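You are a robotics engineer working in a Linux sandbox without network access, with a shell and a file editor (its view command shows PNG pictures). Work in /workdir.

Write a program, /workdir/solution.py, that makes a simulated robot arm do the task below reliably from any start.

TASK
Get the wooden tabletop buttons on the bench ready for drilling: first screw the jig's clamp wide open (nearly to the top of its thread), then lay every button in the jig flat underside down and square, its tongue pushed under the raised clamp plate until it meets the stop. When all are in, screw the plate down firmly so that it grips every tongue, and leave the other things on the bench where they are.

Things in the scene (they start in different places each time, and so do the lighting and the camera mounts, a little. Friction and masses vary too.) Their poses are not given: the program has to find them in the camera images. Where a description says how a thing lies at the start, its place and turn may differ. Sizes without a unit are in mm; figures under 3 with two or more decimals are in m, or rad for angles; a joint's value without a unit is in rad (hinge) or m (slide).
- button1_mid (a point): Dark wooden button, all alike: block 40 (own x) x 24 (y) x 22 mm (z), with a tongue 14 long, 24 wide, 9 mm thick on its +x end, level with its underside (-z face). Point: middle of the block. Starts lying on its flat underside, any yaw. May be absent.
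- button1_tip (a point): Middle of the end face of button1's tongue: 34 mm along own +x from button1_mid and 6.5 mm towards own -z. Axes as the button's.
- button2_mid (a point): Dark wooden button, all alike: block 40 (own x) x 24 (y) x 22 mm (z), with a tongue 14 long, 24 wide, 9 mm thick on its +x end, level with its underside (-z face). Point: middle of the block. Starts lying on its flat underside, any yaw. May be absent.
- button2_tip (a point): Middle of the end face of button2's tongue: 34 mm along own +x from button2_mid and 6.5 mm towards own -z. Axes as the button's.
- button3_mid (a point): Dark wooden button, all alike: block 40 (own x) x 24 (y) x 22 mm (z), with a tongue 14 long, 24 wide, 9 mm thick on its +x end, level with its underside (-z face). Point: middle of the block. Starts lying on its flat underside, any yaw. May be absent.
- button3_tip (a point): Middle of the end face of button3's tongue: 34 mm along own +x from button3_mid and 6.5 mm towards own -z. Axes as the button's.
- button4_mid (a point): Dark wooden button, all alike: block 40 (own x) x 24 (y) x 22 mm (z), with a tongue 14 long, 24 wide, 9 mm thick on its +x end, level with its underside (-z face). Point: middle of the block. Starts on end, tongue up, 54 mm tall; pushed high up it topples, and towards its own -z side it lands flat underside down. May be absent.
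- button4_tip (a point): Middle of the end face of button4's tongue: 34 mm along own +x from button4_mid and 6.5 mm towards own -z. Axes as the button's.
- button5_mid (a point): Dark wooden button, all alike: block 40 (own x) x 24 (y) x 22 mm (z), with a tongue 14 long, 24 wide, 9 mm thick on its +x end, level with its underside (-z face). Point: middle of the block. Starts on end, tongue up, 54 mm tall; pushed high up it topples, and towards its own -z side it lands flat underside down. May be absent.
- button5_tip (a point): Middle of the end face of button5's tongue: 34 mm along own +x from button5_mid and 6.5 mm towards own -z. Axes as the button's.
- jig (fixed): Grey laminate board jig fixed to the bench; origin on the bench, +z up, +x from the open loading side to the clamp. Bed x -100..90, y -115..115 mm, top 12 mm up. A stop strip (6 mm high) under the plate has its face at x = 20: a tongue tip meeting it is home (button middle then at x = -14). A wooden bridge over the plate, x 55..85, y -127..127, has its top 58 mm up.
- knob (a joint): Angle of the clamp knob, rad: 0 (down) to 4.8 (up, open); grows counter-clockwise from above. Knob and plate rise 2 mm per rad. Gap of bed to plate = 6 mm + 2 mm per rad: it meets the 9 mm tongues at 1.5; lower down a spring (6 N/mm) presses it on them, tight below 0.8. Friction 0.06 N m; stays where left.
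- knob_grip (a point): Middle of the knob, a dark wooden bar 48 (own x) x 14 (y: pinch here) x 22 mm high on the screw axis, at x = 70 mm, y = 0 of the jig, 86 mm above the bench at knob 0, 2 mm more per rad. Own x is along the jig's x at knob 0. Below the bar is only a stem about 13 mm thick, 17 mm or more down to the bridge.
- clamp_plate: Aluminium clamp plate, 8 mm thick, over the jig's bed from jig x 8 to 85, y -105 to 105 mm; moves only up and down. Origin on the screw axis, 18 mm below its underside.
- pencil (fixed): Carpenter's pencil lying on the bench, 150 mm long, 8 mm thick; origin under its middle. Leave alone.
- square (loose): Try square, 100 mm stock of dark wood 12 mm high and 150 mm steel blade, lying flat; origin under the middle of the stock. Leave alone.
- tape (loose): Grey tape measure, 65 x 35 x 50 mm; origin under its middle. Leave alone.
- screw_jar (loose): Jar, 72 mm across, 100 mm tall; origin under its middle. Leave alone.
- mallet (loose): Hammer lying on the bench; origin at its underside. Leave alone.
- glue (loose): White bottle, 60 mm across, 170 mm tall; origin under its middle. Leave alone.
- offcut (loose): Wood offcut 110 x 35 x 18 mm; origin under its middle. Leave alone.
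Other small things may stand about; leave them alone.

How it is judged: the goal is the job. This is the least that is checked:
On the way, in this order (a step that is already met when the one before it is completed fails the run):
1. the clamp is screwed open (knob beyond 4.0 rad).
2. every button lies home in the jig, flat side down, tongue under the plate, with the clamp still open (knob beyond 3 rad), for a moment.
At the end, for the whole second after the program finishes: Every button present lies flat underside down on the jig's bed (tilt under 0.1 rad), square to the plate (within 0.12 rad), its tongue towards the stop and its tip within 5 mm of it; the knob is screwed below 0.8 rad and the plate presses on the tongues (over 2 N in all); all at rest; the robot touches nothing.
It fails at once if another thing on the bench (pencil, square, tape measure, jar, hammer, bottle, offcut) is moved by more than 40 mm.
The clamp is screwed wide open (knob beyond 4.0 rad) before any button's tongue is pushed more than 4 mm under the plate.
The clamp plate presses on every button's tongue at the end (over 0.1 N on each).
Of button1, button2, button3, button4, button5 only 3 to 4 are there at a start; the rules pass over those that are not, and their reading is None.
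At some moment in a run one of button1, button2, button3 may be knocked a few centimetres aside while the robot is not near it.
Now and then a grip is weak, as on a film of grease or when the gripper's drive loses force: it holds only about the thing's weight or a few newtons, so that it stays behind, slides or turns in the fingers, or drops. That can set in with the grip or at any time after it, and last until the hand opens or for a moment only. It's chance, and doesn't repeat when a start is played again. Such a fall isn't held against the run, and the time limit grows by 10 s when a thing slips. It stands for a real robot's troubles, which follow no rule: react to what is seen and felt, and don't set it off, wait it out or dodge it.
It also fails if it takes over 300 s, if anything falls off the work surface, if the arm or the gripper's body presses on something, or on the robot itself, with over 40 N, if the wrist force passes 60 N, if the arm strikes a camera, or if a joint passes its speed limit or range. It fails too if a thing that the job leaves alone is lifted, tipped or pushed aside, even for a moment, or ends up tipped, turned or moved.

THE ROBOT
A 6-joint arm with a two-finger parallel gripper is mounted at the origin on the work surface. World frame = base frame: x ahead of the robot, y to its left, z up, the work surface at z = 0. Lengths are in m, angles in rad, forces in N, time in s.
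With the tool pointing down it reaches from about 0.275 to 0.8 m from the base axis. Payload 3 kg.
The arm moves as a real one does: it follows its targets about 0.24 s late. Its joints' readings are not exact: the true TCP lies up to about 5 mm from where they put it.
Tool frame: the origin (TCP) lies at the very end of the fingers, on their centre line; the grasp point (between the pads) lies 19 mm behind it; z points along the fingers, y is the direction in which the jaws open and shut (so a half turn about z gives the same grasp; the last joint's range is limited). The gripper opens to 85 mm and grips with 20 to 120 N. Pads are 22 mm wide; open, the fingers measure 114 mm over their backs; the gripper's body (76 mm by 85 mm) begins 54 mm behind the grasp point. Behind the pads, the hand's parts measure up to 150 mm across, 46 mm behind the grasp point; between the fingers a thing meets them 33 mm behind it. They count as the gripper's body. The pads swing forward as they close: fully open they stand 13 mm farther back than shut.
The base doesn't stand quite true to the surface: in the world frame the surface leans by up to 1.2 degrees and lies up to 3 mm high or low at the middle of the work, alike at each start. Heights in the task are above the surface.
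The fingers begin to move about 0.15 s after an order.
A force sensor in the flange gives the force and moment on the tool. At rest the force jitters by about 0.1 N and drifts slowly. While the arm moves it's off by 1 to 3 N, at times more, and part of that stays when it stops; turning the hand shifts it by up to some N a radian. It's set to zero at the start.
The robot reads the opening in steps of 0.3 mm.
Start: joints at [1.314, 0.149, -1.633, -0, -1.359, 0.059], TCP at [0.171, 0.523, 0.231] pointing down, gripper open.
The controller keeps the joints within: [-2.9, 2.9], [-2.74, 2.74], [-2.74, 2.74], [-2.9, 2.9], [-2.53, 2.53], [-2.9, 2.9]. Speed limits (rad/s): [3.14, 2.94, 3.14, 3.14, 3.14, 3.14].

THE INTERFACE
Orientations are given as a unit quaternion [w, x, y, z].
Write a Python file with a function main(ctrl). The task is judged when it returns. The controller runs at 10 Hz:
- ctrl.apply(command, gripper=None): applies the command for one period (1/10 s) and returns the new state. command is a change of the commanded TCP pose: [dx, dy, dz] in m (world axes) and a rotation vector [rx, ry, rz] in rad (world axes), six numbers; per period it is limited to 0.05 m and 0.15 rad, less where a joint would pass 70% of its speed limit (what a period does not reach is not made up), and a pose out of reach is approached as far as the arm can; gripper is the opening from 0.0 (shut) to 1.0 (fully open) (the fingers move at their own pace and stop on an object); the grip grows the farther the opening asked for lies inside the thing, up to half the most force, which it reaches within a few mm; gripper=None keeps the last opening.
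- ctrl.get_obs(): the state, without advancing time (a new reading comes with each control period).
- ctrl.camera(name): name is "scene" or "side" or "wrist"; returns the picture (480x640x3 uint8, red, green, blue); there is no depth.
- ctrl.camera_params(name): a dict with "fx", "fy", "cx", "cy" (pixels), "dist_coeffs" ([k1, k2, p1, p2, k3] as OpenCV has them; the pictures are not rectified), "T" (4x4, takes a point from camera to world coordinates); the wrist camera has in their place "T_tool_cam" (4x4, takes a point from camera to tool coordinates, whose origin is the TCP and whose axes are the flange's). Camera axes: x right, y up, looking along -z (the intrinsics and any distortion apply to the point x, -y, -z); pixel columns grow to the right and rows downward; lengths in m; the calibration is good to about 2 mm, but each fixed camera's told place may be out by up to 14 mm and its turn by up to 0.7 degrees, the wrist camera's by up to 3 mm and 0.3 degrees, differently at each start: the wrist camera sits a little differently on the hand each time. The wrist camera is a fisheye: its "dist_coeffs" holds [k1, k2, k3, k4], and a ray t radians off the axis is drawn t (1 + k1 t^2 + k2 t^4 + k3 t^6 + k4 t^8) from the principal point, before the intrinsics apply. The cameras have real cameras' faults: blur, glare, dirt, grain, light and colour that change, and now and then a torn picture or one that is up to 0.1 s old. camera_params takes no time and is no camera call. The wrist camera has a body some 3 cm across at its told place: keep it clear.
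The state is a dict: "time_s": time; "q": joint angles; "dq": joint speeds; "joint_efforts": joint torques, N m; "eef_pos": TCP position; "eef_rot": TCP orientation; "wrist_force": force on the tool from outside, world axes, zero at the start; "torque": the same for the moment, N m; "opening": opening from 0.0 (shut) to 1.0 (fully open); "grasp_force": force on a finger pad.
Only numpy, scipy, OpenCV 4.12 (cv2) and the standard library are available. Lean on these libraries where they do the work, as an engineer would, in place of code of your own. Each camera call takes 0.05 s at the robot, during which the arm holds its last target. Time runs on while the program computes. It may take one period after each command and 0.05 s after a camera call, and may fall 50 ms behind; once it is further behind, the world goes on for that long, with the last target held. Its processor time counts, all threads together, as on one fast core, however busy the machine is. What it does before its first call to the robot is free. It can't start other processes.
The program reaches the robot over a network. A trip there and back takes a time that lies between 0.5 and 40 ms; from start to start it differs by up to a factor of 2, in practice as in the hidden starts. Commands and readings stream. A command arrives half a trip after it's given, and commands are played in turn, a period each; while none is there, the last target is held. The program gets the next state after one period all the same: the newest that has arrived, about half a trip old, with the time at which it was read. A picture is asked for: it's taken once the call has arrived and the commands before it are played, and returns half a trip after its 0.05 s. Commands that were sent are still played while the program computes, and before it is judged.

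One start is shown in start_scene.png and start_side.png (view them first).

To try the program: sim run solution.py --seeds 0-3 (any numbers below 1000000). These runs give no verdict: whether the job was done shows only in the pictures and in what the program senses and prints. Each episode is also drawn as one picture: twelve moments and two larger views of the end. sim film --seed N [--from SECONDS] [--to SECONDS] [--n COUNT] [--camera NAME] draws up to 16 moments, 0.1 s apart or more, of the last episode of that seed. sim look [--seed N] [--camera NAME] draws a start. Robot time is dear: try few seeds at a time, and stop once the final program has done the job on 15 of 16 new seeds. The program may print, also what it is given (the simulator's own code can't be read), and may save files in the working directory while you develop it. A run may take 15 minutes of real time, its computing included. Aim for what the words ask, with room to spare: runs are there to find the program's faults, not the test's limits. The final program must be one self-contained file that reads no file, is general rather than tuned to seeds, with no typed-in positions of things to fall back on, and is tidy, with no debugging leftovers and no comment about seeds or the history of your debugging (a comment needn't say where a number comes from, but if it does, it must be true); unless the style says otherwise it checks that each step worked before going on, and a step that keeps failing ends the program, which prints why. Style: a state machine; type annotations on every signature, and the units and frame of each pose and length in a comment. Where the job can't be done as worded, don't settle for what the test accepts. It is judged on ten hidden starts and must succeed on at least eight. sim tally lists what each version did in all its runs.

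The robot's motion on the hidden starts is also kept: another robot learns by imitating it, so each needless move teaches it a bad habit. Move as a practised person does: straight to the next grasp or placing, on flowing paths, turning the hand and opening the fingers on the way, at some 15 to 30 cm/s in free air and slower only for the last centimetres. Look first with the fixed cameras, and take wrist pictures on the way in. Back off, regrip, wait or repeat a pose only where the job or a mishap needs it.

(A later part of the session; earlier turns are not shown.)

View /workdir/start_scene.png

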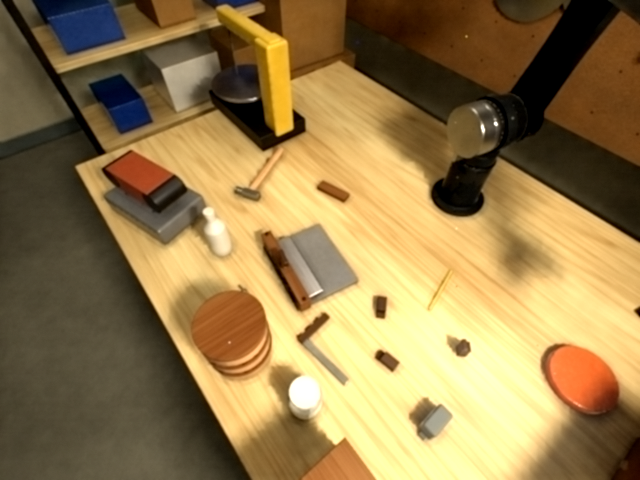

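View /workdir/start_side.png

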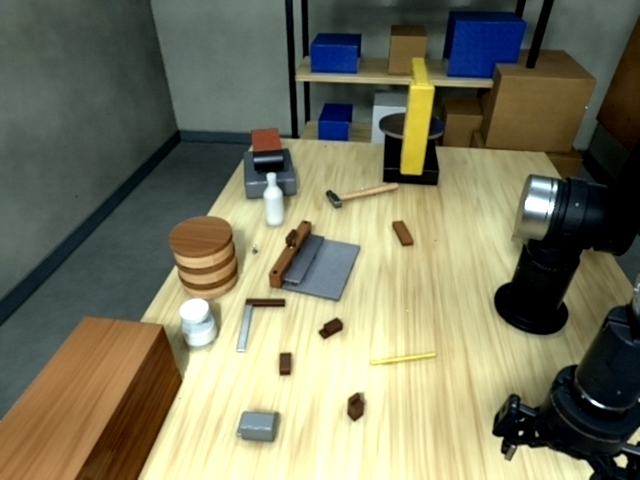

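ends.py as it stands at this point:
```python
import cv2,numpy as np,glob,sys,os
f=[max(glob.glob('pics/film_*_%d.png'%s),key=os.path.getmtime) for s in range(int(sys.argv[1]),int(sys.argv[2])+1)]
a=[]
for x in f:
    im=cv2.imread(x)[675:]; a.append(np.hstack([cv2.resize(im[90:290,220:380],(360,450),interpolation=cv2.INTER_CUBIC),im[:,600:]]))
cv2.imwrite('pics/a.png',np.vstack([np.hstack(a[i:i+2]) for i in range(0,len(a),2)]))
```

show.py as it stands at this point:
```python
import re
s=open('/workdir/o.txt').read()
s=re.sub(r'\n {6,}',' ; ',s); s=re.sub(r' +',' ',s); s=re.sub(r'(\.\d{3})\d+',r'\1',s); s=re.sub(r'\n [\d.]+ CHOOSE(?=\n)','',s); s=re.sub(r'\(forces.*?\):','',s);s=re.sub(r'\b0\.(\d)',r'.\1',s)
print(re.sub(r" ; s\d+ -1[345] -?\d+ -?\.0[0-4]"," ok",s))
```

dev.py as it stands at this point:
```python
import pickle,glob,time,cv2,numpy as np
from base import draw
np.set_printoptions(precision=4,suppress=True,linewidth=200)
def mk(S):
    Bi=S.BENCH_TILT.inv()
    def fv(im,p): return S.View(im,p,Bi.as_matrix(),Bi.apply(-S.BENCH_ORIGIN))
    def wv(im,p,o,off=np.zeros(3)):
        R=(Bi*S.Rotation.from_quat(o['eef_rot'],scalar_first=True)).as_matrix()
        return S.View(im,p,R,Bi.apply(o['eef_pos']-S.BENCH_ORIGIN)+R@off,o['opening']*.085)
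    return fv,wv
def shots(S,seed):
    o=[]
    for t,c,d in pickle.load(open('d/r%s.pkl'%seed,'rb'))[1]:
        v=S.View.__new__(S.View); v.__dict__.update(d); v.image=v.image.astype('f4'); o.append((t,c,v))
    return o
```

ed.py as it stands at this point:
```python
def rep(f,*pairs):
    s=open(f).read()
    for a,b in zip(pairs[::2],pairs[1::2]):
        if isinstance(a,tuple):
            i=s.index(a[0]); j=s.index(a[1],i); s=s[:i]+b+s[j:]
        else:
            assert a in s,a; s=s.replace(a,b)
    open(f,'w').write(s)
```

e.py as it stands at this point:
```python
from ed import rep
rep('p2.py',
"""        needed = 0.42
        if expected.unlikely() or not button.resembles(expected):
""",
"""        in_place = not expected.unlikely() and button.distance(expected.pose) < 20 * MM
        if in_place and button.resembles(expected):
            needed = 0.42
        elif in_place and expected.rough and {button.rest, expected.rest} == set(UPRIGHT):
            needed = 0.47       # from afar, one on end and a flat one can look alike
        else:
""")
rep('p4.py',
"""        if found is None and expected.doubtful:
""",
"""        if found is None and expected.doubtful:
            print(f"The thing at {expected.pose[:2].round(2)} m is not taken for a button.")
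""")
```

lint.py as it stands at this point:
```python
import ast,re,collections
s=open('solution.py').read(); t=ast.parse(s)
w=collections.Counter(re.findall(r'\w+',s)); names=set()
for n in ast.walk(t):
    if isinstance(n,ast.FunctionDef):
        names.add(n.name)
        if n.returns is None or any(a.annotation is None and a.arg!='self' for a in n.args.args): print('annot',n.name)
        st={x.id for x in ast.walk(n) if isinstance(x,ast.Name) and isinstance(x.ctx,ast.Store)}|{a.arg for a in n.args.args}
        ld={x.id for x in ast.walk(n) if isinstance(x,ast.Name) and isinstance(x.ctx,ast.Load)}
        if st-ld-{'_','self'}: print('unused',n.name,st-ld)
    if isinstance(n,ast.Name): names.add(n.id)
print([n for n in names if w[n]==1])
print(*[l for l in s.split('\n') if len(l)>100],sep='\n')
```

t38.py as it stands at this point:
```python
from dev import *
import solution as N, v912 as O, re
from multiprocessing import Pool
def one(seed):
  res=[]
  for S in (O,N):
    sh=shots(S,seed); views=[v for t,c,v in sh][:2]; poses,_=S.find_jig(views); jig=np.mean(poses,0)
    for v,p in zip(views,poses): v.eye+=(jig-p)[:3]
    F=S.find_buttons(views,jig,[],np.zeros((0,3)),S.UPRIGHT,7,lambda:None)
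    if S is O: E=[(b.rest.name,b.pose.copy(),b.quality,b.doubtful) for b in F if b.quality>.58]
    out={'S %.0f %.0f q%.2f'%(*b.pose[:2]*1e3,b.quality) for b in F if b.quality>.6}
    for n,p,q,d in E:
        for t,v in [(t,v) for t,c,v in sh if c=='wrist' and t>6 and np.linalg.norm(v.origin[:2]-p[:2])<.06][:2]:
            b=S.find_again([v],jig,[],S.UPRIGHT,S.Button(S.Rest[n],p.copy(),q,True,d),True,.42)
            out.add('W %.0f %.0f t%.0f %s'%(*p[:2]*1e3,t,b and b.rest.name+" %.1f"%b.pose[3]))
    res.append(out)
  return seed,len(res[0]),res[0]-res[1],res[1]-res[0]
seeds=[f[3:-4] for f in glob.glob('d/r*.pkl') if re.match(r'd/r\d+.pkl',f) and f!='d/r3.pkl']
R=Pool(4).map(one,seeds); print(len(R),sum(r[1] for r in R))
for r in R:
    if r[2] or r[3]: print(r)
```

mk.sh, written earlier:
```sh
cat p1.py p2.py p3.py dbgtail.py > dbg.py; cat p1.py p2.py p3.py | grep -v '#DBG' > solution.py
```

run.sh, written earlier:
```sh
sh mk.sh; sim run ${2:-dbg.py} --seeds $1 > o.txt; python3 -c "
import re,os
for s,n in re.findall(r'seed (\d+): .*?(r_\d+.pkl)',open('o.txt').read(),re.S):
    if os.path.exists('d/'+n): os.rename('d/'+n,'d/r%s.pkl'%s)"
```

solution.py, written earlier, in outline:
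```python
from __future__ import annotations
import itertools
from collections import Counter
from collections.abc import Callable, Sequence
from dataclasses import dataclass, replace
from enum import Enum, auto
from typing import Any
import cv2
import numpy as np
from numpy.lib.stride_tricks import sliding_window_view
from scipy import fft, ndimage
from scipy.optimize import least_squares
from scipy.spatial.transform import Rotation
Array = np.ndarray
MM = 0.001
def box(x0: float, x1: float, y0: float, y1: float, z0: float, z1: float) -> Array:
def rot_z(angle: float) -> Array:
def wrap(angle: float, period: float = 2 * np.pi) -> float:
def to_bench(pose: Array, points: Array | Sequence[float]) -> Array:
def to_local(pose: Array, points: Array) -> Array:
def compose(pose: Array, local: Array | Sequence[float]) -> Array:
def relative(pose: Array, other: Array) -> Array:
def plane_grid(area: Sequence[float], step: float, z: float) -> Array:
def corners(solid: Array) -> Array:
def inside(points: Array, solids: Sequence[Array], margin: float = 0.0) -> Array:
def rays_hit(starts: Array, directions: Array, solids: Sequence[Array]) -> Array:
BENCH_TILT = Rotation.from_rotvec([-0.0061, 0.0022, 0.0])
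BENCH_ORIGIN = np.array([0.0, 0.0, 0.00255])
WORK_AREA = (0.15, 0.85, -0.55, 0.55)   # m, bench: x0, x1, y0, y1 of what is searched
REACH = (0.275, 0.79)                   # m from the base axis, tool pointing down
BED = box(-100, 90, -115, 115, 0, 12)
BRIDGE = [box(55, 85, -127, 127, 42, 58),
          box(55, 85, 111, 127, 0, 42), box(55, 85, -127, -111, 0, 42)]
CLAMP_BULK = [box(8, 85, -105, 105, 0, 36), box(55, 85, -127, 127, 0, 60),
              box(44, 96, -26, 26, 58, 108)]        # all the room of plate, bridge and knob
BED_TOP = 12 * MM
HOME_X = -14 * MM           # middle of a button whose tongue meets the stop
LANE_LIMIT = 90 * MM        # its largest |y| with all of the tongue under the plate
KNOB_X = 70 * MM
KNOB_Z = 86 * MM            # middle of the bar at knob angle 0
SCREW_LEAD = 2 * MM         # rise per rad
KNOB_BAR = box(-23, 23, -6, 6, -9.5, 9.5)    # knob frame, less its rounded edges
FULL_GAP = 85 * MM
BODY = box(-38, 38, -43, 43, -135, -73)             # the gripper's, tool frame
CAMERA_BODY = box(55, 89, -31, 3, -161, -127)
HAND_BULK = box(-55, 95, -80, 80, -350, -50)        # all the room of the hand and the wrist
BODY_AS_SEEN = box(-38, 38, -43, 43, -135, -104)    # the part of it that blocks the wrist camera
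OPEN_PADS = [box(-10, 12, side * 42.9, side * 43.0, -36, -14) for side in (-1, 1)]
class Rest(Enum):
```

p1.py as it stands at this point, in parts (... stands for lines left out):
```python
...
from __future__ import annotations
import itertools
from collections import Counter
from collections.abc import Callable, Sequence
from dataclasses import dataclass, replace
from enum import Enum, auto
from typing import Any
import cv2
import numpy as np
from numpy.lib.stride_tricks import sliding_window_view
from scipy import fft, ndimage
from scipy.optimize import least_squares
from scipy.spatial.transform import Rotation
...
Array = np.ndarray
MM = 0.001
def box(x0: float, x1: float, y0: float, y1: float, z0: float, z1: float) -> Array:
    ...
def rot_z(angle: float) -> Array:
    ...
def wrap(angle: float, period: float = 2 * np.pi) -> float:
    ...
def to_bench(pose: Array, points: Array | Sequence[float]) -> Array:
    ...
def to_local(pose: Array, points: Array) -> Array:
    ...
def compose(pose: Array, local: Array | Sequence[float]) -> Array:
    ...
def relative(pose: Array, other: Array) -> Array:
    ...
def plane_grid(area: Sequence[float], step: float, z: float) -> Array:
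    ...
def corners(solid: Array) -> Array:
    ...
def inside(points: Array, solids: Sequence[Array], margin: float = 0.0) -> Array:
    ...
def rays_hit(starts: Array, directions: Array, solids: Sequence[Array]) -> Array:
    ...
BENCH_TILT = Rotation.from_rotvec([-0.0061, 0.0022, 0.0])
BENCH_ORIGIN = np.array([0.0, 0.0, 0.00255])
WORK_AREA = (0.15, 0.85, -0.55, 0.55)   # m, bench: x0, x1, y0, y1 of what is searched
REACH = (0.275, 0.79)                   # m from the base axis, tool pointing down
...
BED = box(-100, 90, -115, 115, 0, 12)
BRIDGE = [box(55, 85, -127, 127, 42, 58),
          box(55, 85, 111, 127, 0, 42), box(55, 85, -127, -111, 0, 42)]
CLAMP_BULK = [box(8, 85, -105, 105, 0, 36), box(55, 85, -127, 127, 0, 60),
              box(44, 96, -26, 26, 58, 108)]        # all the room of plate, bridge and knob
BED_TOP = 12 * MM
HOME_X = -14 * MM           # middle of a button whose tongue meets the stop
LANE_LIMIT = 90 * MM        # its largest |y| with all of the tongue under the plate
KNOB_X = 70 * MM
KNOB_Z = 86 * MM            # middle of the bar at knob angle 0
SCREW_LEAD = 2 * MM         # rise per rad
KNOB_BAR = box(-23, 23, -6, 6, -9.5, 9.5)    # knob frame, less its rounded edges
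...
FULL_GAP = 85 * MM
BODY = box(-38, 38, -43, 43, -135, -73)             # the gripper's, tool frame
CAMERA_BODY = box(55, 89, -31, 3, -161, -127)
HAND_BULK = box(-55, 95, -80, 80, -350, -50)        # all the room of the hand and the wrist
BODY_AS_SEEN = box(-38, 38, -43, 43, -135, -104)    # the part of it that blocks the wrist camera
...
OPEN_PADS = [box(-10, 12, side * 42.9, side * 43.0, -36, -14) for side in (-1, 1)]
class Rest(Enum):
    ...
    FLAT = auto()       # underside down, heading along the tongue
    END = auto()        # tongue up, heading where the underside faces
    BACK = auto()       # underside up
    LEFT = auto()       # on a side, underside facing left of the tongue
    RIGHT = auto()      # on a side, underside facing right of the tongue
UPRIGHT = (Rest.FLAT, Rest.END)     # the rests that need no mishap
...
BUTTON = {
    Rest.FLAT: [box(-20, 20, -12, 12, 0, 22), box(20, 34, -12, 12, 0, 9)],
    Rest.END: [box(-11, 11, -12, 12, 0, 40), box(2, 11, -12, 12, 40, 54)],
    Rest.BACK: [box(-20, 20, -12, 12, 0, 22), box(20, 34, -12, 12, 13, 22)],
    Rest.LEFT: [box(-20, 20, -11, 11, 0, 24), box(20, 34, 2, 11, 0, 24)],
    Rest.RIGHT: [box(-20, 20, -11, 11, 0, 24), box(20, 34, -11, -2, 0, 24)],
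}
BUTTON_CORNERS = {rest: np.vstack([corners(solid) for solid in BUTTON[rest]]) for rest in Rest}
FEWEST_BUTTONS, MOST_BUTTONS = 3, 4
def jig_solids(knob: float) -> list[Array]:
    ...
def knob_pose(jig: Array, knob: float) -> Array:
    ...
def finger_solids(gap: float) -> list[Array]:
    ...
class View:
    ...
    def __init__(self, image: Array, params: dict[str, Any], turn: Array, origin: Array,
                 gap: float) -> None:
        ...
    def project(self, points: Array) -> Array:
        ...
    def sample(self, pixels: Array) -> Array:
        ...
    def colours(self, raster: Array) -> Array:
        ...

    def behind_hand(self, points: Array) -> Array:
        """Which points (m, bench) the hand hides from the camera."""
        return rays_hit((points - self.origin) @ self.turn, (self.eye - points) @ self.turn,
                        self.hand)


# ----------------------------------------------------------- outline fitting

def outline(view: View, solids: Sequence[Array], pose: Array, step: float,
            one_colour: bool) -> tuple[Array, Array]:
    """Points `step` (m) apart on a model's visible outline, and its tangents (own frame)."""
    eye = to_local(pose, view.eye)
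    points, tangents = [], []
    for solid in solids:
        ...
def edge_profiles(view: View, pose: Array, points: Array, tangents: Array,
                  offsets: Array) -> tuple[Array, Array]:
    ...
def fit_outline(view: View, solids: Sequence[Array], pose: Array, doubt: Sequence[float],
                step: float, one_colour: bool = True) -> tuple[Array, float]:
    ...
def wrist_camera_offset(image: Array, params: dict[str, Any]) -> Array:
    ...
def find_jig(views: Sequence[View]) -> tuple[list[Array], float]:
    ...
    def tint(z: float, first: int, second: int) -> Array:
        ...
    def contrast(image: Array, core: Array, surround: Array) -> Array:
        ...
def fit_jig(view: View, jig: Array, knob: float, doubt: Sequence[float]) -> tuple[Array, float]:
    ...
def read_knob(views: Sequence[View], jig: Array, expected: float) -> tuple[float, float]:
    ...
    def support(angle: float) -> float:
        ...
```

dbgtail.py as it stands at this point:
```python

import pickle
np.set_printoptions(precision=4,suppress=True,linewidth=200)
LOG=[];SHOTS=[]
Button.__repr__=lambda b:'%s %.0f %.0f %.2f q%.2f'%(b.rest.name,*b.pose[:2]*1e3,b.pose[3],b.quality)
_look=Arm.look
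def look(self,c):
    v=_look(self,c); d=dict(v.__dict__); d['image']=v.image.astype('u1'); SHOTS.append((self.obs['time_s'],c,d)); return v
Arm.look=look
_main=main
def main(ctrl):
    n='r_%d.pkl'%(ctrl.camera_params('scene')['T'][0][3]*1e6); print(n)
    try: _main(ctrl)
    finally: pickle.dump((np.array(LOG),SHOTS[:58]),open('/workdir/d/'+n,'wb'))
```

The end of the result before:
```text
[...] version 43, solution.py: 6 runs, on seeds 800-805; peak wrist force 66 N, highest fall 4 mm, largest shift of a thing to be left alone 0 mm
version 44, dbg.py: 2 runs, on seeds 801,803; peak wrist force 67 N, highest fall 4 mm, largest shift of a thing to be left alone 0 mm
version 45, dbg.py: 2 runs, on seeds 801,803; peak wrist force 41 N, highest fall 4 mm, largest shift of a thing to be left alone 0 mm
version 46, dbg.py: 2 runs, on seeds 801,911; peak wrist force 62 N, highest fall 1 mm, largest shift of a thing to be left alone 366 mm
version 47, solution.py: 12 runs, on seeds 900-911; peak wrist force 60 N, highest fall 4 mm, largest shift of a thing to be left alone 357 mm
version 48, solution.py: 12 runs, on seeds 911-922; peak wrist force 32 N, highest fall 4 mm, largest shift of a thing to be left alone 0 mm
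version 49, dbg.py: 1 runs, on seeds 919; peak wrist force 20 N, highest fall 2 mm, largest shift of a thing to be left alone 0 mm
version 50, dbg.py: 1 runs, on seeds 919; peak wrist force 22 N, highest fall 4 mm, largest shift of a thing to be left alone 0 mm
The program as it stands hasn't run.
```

```bash
cd /workdir && sim run solution.py --seeds 930-935 | grep -v drawn; python3 ends.py 930 935
```

View /workdir/pics/a.png

```text
seed 930: ran (52.23 s, 1.54 s of it while the program computed)
  peaks (forces smoothed over 0.04 s; joint_speed as a share of its limit): {'wrist_N': 20.0, 'joint_speed': 0.57}
  printed:
    Done: all buttons lie home and the clamp is tight.
seed 931: ran (59.63 s, 1.72 s of it while the program computed)
  peaks (forces smoothed over 0.04 s; joint_speed as a share of its limit): {'wrist_N': 21.97, 'joint_speed': 0.56}
  printed:
    Done: all buttons lie home and the clamp is tight.
seed 932: ran (66.18 s, 2.55 s of it while the program computed)
  peaks (forces smoothed over 0.04 s; joint_speed as a share of its limit): {'wrist_N': 22.86, 'joint_speed': 0.52}
  printed:
    A loaded button is not seen to lie home.
    Done: all buttons lie home and the clamp is tight.
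seed 933: ran (85.03 s, 3.01 s of it while the program computed)
  peaks (forces smoothed over 0.04 s; joint_speed as a share of its limit): {'wrist_N': 24.69, 'joint_speed': 0.54}
  printed:
    Done: all buttons lie home and the clamp is tight.
seed 934: ran (65.34 s, 2.67 s of it while the program computed)
  peaks (forces smoothed over 0.04 s; joint_speed as a share of its limit): {'wrist_N': 35.49, 'joint_speed': 0.58}
  printed:
    Done: all buttons lie home and the clamp is tight.
seed 935: ran (2.76 s, 0.89 s of it while the program computed)
  peaks (forces smoothed over 0.04 s; joint_speed as a share of its limit): {'wrist_N': 0.02, 'joint_speed': 0.0}
  printed:
    Stopped: step SURVEY keeps failing.
6 run
Traceback (most recent call last):
  File "/workdir/ends.py", line 2, in <module>
    f=[max(glob.glob('pics/film_*_%d.png'%s),key=os.path.getmtime) for s in range(int(sys.argv[1]),int(sys.argv[2])+1)]
       ~~~^^^^^^^^^^^^^^^^^^^^^^^^^^^^^^^^^^^^^^^^^^^^^^^^^^^^^^^^
ValueError: max() iterable argument is empty
```

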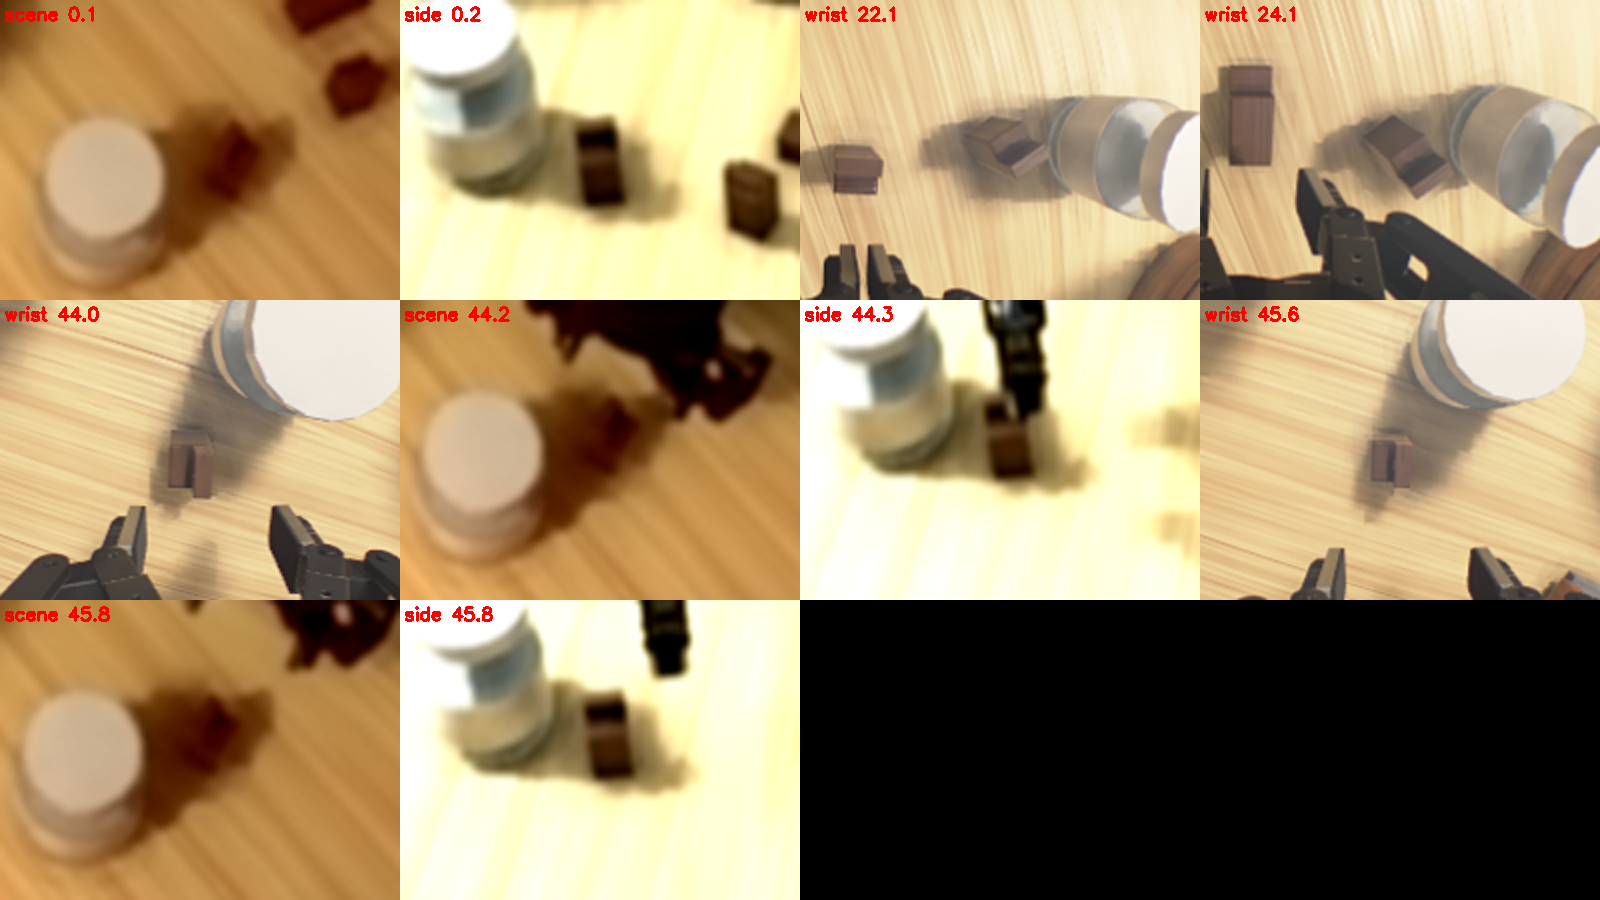

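```bash
cd /workdir && cp solution.py v930.py; ls pics | grep _93; sh run.sh 935; python3 show.py; grep -n "^def find_jig" -A55 p1.py; cat > t41.py <<'EOF'
from dev import *
import solution as S
from solution import *
sh=shots(S,935)
for i in (0,2,4):
    V=[v for t,c,v in sh[i:i+2]]; P,s=find_jig(V); print(P,s)
o=[]
for v,p in zip(V,P):
    im=v.image.astype('u1').copy()
    for x,y in v.project(to_bench(p,outline(v,jig_solids(1),p,.01,False)[0])): cv2.circle(im,(int(x),int(y)),1,(0,0,255))
    o.append(im)
cv2.imwrite('pics/a.png',np.hstack(o)[...,::-1])
EOF
python3 t41.py
```

View /workdir/pics/a.png

```text
film_199_930.png
film_199_931.png
film_199_932.png
film_199_933.png
film_199_934.png
seed 935: ran (2.99 s, 1.12 s of it while the program computed)
 peaks  {'wrist_N': .02, 'joint_speed': .0}
 printed:
 r_889791.pkl
 .0 SURVEY
 .2 SURVEY
 .9 SURVEY
 Stopped: step SURVEY keeps failing.
1 run

305:def find_jig(views: Sequence[View]) -> tuple[list[Array], float]:
306-    """Search for a grey bed beside a red-brown bridge, then check it by its edges.
307-
308-    Returns the jig's bench pose (m, rad) as each view has it, and the mean edge strength.
309-    """
310-    step = 9 * MM
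311-
312-    def tint(z: float, first: int, second: int) -> Array:
313-        total = np.float32(0)
314-        for view in views:
315-            logs = np.log(view.colours(plane_grid(WORK_AREA, step, z)) + 8)
316-            ratio = logs[..., first] - logs[..., second]
317-            ratio -= np.median(ratio)
318-            total = total + (ratio / max(np.percentile(ratio, 96), np.float32(0.1))).clip(0, 1)
319-        return total.astype(np.float32)
320-
321-    def contrast(image: Array, core: Array, surround: Array) -> Array:
322-        ring = surround & ~core
323-        return cv2.filter2D(image, -1, (core / core.sum() - ring / ring.sum()).astype(np.float32))
324-
325-    grey, brown = tint(BED_TOP, 2, 0), tint(55 * MM, 0, 1)
326-    window = plane_grid([-0.18, 0.18, -0.18, 0.18], step, 0.0)
327-    yaws = np.arange(-np.pi, np.pi, 0.1)
328-    scores = []
329-    for yaw in yaws:
330-        x, y, _ = np.moveaxis(window @ rot_z(yaw) / MM, -1, 0)      # mm, jig frame
331-        scores.append(contrast(grey, (abs(x + 35) < 65) & (abs(y) < 115),
332-                               (abs(x + 45) < 75) & (abs(y) < 135))
333-                      + 0.5 * contrast(brown, (abs(x - 70) < 15) & (abs(y) < 127),
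334-                                       (abs(x - 70) < 40) & (abs(y) < 150)))
335-    scores = np.array(scores)
336-    peaks = scores == ndimage.maximum_filter(scores, 9, mode="wrap")
337-    fits = []
338-    for turn, row, column in np.argwhere(peaks)[np.argsort(-scores[peaks])[:6]]:
339-        guess = np.r_[plane_grid(WORK_AREA, step, 0.0)[row, column], yaws[turn]]
340-        poses, supports = zip(*[fit_jig(view, guess, np.pi / 2, [25 * MM, 25 * MM, 0, 0.1])
341-                                for view in views])
342-        fits.append((list(poses), float(np.mean(supports))))
343-        if fits[-1][1] > 0.52:
344-            break
345-    return max(fits, key=lambda fit: fit[1])
346-
347-
348-def fit_jig(view: View, jig: Array, knob: float, doubt: Sequence[float]) -> tuple[Array, float]:
349-    return fit_outline(view, jig_solids(knob), jig, doubt, 6 * MM, one_colour=False)
350-
351-
352-def read_knob(views: Sequence[View], jig: Array, expected: float) -> tuple[float, float]:
353-    """The knob's angle (rad) within a quarter turn of `expected`, and its mean edge strength."""
354-    def support(angle: float) -> float:
355-        pose, total = knob_pose(jig, angle), 0.0
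356-        for view in views:
357-            points, tangents = outline(view, [KNOB_BAR], pose, 2 * MM, True)
358-            level = tangents[:, 2] == 0
359-            if level.any():
360-                strength, _ = edge_profiles(view, pose, points[level], tangents[level],
[array([ 0.4665, -0.1555,  0.    ,  0.0906]), array([ 0.4854, -0.1773,  0.    , -0.0118])] 0.33250361308455467
[array([ 0.4878, -0.1459, -0.    , -0.0854]), array([ 0.4851, -0.1771,  0.    , -0.0121])] 0.35344645380973816
[array([ 0.4694, -0.1536,  0.    ,  0.0757]), array([ 0.4854, -0.1773,  0.    , -0.0126])] 0.338741235435009
```

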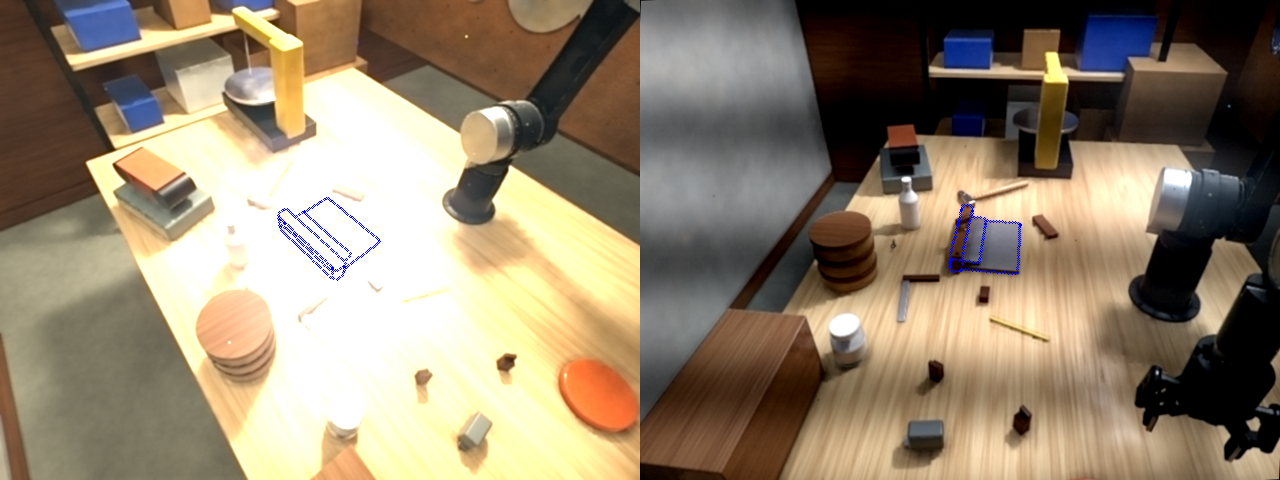

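```bash
cd /workdir && grep -n "^def unlike_bench" -A62 p2.py; cat > e.py <<'EOF'
from ed import rep
rep('p1.py',
"""        fits.append((list(poses), float(np.mean(supports))))
""",
"""        if min(supports) < 0.3 and burnt_out(views[np.argmin(supports)].colours(
                to_bench(guess, plane_grid(BED.T[:2].ravel(), step, BED_TOP)))).mean() > 0.25:
            fits.append(([poses[np.argmax(supports)]] * len(views), max(supports) - 0.05))
        else:
            fits.append((list(poses), float(np.mean(supports))))
""",
"""# ----------------------------------------------------------- outline fitting
""",
'''def burnt_out(colours: Array) -> Array:
    """Which pixels glare has washed out to white."""
    return colours.min(-1) > 225


# ----------------------------------------------------------- outline fitting
''')
EOF
python3 e.py; sh mk.sh; cat > t42.py <<'EOF'
from dev import *
import solution as S
from solution import *
Button.__repr__=lambda b:'%s %.0f %.0f %.2f q%.2f'%(b.rest.name,*b.pose[:2]*1e3,b.pose[3],b.quality)
V=[v for t,c,v in shots(S,935)[:2]]; P,s=find_jig(V); print(P,s); jig=np.mean(P,0)
print([fit_jig(v,jig,1.5,[.025,.025,0,.1])[1] for v in V],read_knob(V,jig,np.pi/2),read_knob(V[1:],jig,np.pi/2))
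F=find_buttons(V,jig,[],np.zeros((0,3)),UPRIGHT,7,lambda:None); print(F)
C=Clutter(V,jig,[b for b in F if not b.doubtful],lambda:None); print(round_tops(V,lambda:None))
h=cv2.resize(cv2.applyColorMap((C.heights*1300).clip(0,255).astype('u1'),cv2.COLORMAP_JET)[:,::-1],(306,480),interpolation=0)
cv2.imwrite('pics/a.png',np.hstack([(v.image*(1-.6*(unlike_bench(v)>0)[...,None]*np.array([1,1,0])))[...,::-1].astype('u1') for v in V]+[h]))
EOF
python3 t42.py
```

View /workdir/pics/a.png

```text
423:def unlike_bench(view: View) -> Array:
424-    """Mask of the pixels that are much darker than the wood around, or of another hue."""
425-    smooth = cv2.GaussianBlur(view.image, None, 1.0)
426-    logs = np.log(smooth + 6)
427-    small = cv2.resize(logs, None, fx=0.125, fy=0.125)
428-    wood = np.median(np.log(view.colours(plane_grid(WORK_AREA, 20 * MM, 0.0)) + 6), axis=(0, 1))
429-    for _ in range(3):      # follow the wood's colour through the uneven light
430-        change = small - wood
431-        bare = np.float32((np.ptp(change, axis=2) < 0.15) & (abs(change[..., 1]) < 0.4))[..., None]
432-        wood = wood + (cv2.GaussianBlur(change * bare, None, 3.5)
433-                       / (cv2.GaussianBlur(bare, None, 3.5)[..., None] + 0.02))
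434-    red, green, blue = cv2.split(logs - cv2.resize(wood, smooth.shape[1::-1]))
435-    limit = 0.13 + 0.2 * (-green).clip(0)       # shade shifts the hue as well
436-    odd = (green < -0.9) | (green - blue > 1.5 * limit) | (abs(red - green) > limit)
437-    odd |= (blue - red > 0.12) | (smooth.min(2) > 243)      # glare may hide anything
438-    return cv2.morphologyEx(odd.astype(np.uint8), cv2.MORPH_CLOSE, np.ones((7, 7)))
439-
440-
441-def round_tops(views: Sequence[View], breathe: Callable[[], None]) -> list[tuple[Array, float]]:
442-    """Middle (m, bench) and radius (m) of the level rims of tall round things.
443-
444-    Such things may be of glass or of the bench's own wood, so only their edges tell.
445-    """
446-    step = 5 * MM
447-    raster = plane_grid(np.add(WORK_AREA, [0, 0.1, 0, 0]), step, 0.0)
448-    heights, radii = np.arange(80, 200, 10) * MM, np.arange(28, 100, 4) * MM
449-    size = [fft.next_fast_len(n) for n in raster.shape[:2]]
450-    offsets = step * np.add.outer(*[unit * n * fft.fftfreq(n) for unit, n in zip((1j, 1), size)])
451-    rings = np.exp(-((abs(offsets) - radii[:, None, None]) / (0.6 * step)) ** 2)
452-    rings = fft.fft2(np.complex64(rings / rings.sum((1, 2), keepdims=True)
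453-                                  * np.exp(-2j * np.angle(offsets))))
454-    scores, sizes = [], []
455-    for height in heights:
456-        per_view = []
457-        for view in views:
458-            logs = np.log(view.colours(raster + [0, 0, height]) + 10)
459-            down, across = np.gradient(logs, axis=(0, 1))
460-            doubled = ((across + 1j * down) ** 2).mean(2)       # edge direction, either polarity
461-            doubled = np.complex64(doubled / (abs(doubled) + 0.04 ** 2))
462-            per_view.append([cv2.dilate(layer.copy(), None)
463-                             for layer in fft.ifft2(fft.fft2(doubled, size) * rings).real])
464-        agreed = (np.min(per_view, axis=0) + np.mean(per_view, axis=0)) / 2
465-        scores.append(agreed.max(0))
466-        sizes.append(radii[agreed.argmax(0)])
467-        breathe()
468-    scores = np.array(scores)[:, :raster.shape[0], :raster.shape[1]]
469-    best = cv2.GaussianBlur(scores.max(0), None, 0.6)
470-    tops = []
471-    for row, column in np.argwhere((best == ndimage.maximum_filter(best, 15)) & (best > 0.585)):
472-        level = scores[:, row, column].argmax()
473-        tops.append((raster[row, column] + [0, 0, heights[level]], sizes[level][row, column]))
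474-    return tops
475-
476-
477-class Clutter:
478-    """Height map of the things to leave alone: where no view sees through to bare bench."""
479-    STEP = 4 * MM
480-    TALL = 95 * MM      # m; what shows up higher than this on the map is no button
481-
482-    def __init__(self, views: Sequence[View], jig: Array, buttons: Sequence[Button],
483-                 breathe: Callable[[], None]) -> None:
484-        raster = plane_grid(WORK_AREA, self.STEP, 6 * MM)
485-        masks = [cv2.dilate(unlike_bench(view), np.ones((3, 3))) for view in views]
[array([ 0.4854, -0.1773,  0.    , -0.0118]), array([ 0.4854, -0.1773,  0.    , -0.0118])] 0.5694467544555664
[0.05983720347285271, 0.5989384055137634] (np.float64(0.9708422677303091), np.float32(0.39926103)) (np.float64(0.9671975511965977), np.float32(0.7962404))
[END 372 386 -2.41 q0.86, END 553 294 1.15 q0.85, FLAT 472 44 -1.57 q0.82, FLAT 576 462 -1.47 q0.57, FLAT 292 -252 -0.94 q0.46, FLAT 763 -208 -3.04 q0.45, FLAT 276 492 1.47 q0.39, FLAT 619 -1 -0.21 q0.39, FLAT 662 3 -0.31 q0.33, FLAT 206 544 -1.47 q0.25, FLAT 327 547 1.26 q0.20]
[(array([0.84 , 0.005, 0.16 ]), np.float64(0.076))]
```

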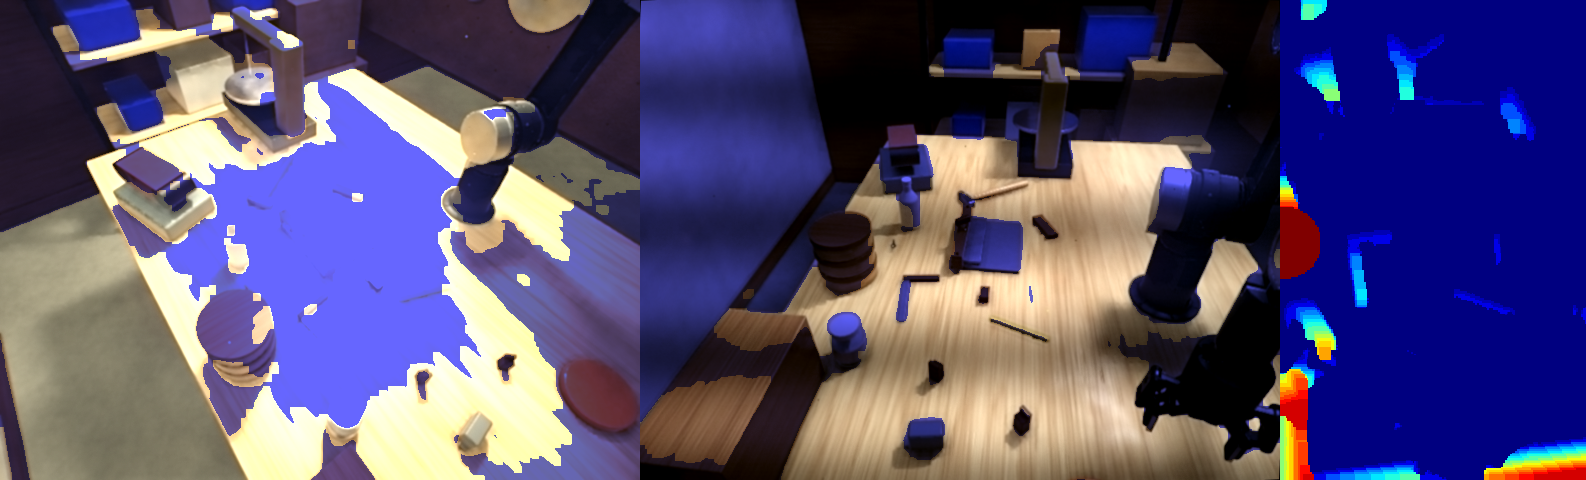

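```bash
cd /workdir && cat > e.py <<'EOF'
from ed import rep
rep('p1.py',
"""        if min(supports) < 0.3 and burnt_out(views[np.argmin(supports)].colours(
                to_bench(guess, plane_grid(BED.T[:2].ravel(), step, BED_TOP)))).mean() > 0.25:
""",
"""        if min(supports) < 0.3:     # glare or dirt may blind one camera: go by the other
""","max(supports) - 0.05","max(supports) - 0.1",
'''def burnt_out(colours: Array) -> Array:
    """Which pixels glare has washed out to white."""
    return colours.min(-1) > 225


''','')
EOF
python3 e.py; sh mk.sh; python3 lint.py; diff v930.py solution.py; sed -i 's/v912/v930/' t38.py; OMP_NUM_THREADS=1 python3 t38.py;  sim run solution.py --seeds 935 | grep -v drawn; python3 ends.py 930 935
```

View /workdir/pics/a.png

```text
unused find_buttons {'match'}
['open_clamp', 'inspect', 'close_clamp', 'topple', 'recover', 'getattr', 'choose', 'stage', 'nudge', 'property', 'main', 'reseat']

342c342,345
<         fits.append((list(poses), float(np.mean(supports))))
---
>         if min(supports) < 0.3:     # glare or dirt may blind one camera: go by the other
>             fits.append(([poses[np.argmax(supports)]] * len(views), max(supports) - 0.1))
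>         else:
>             fits.append((list(poses), float(np.mean(supports))))
61 448
('935', 3, {'S 463 54 q0.83', 'S 543 304 q0.85', 'S 363 397 q0.86'}, {'S 372 386 q0.86', 'S 553 294 q0.85', 'S 472 44 q0.82'})
seed 935: ran (62.82 s, 4.98 s of it while the program computed)
  peaks (forces smoothed over 0.04 s; joint_speed as a share of its limit): {'wrist_N': 20.71, 'joint_speed': 0.54}
  printed:
    A loaded button is not seen to lie home.
    Done: all buttons lie home and the clamp is tight.
1 run
```

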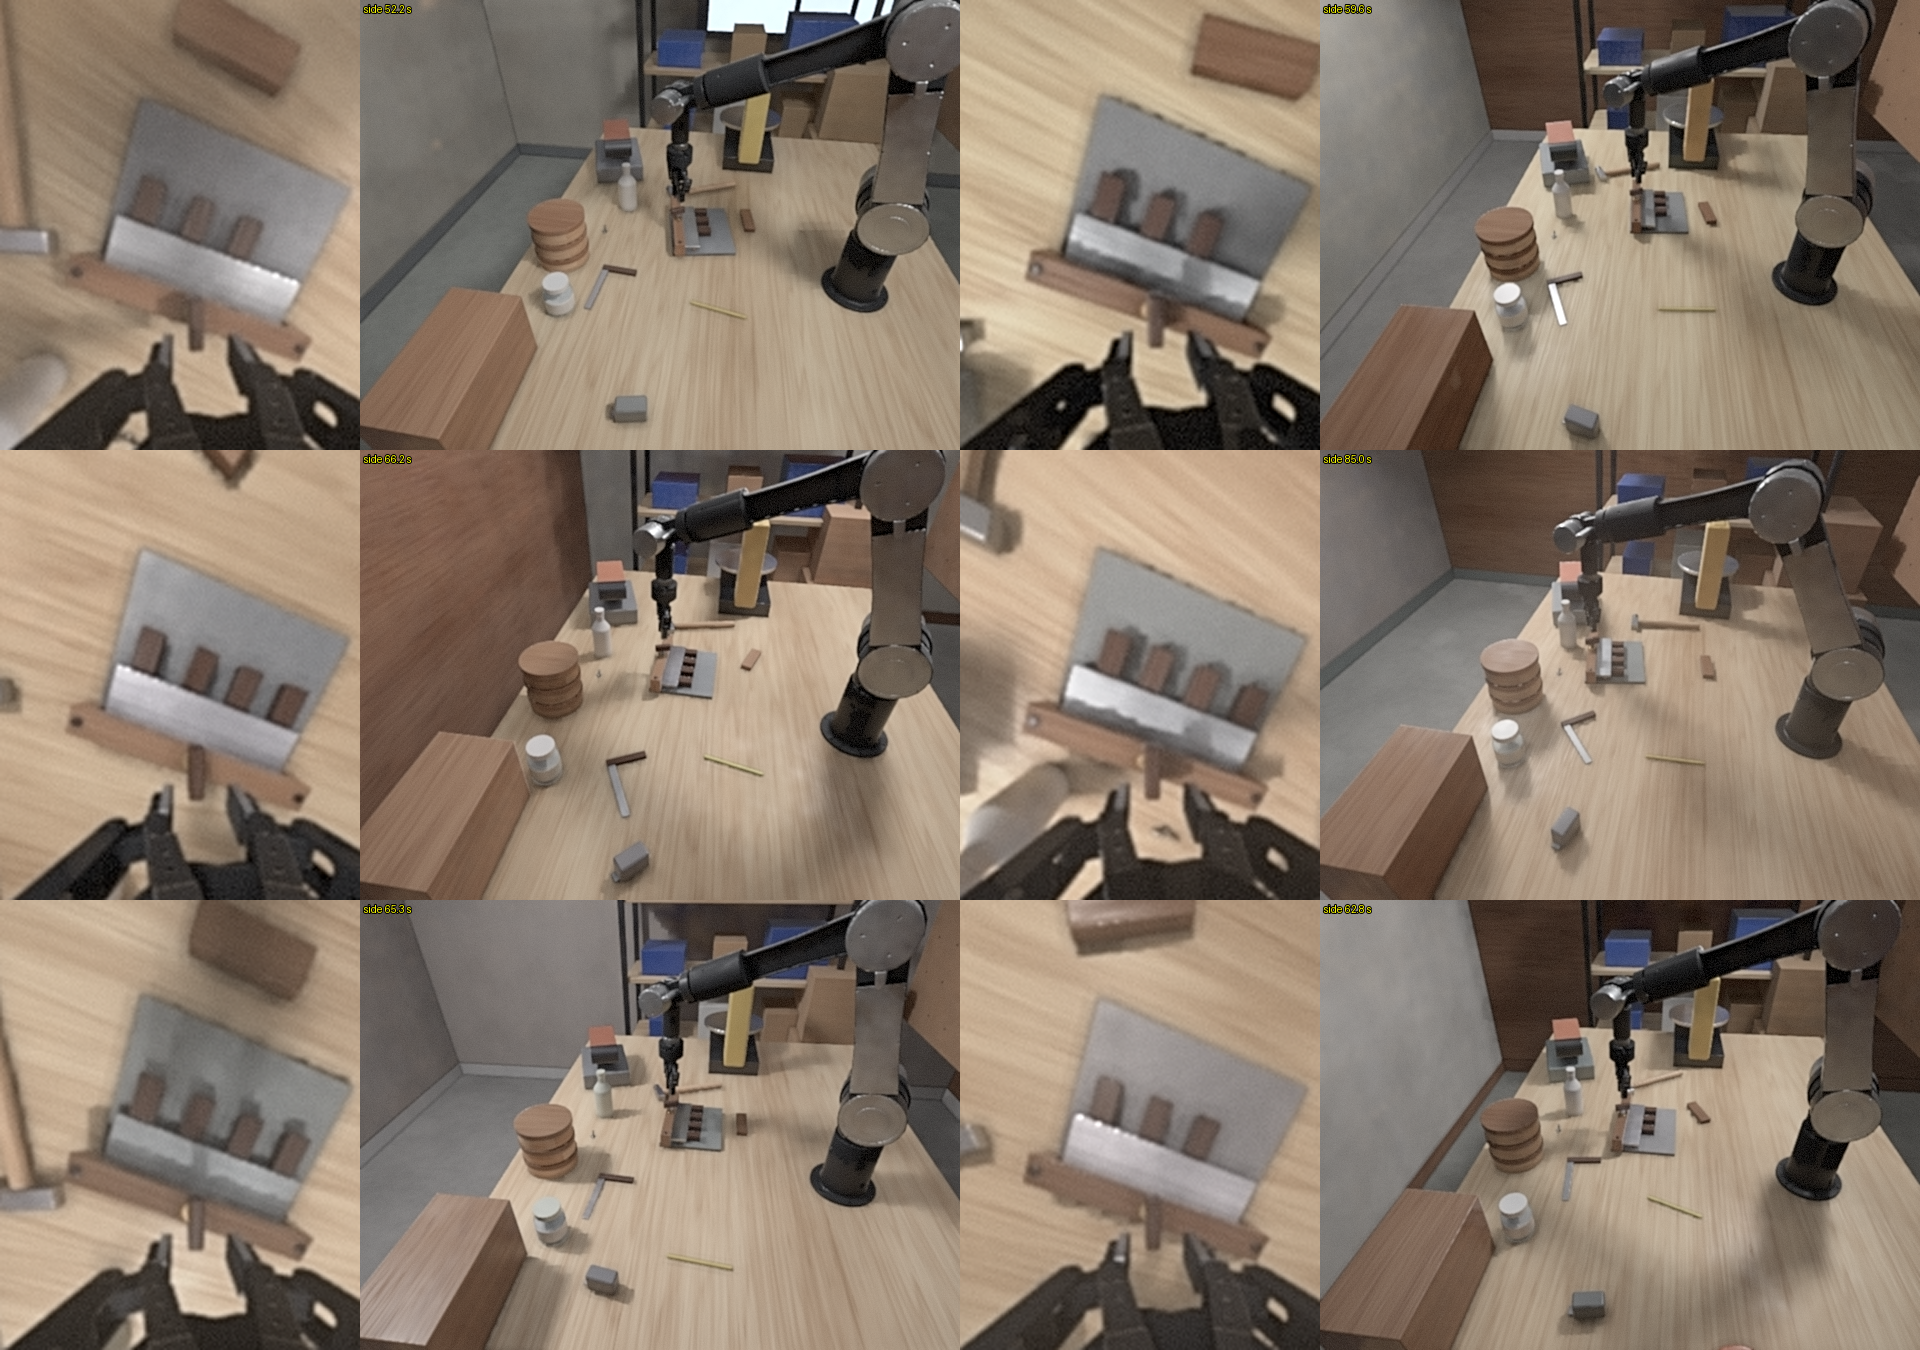

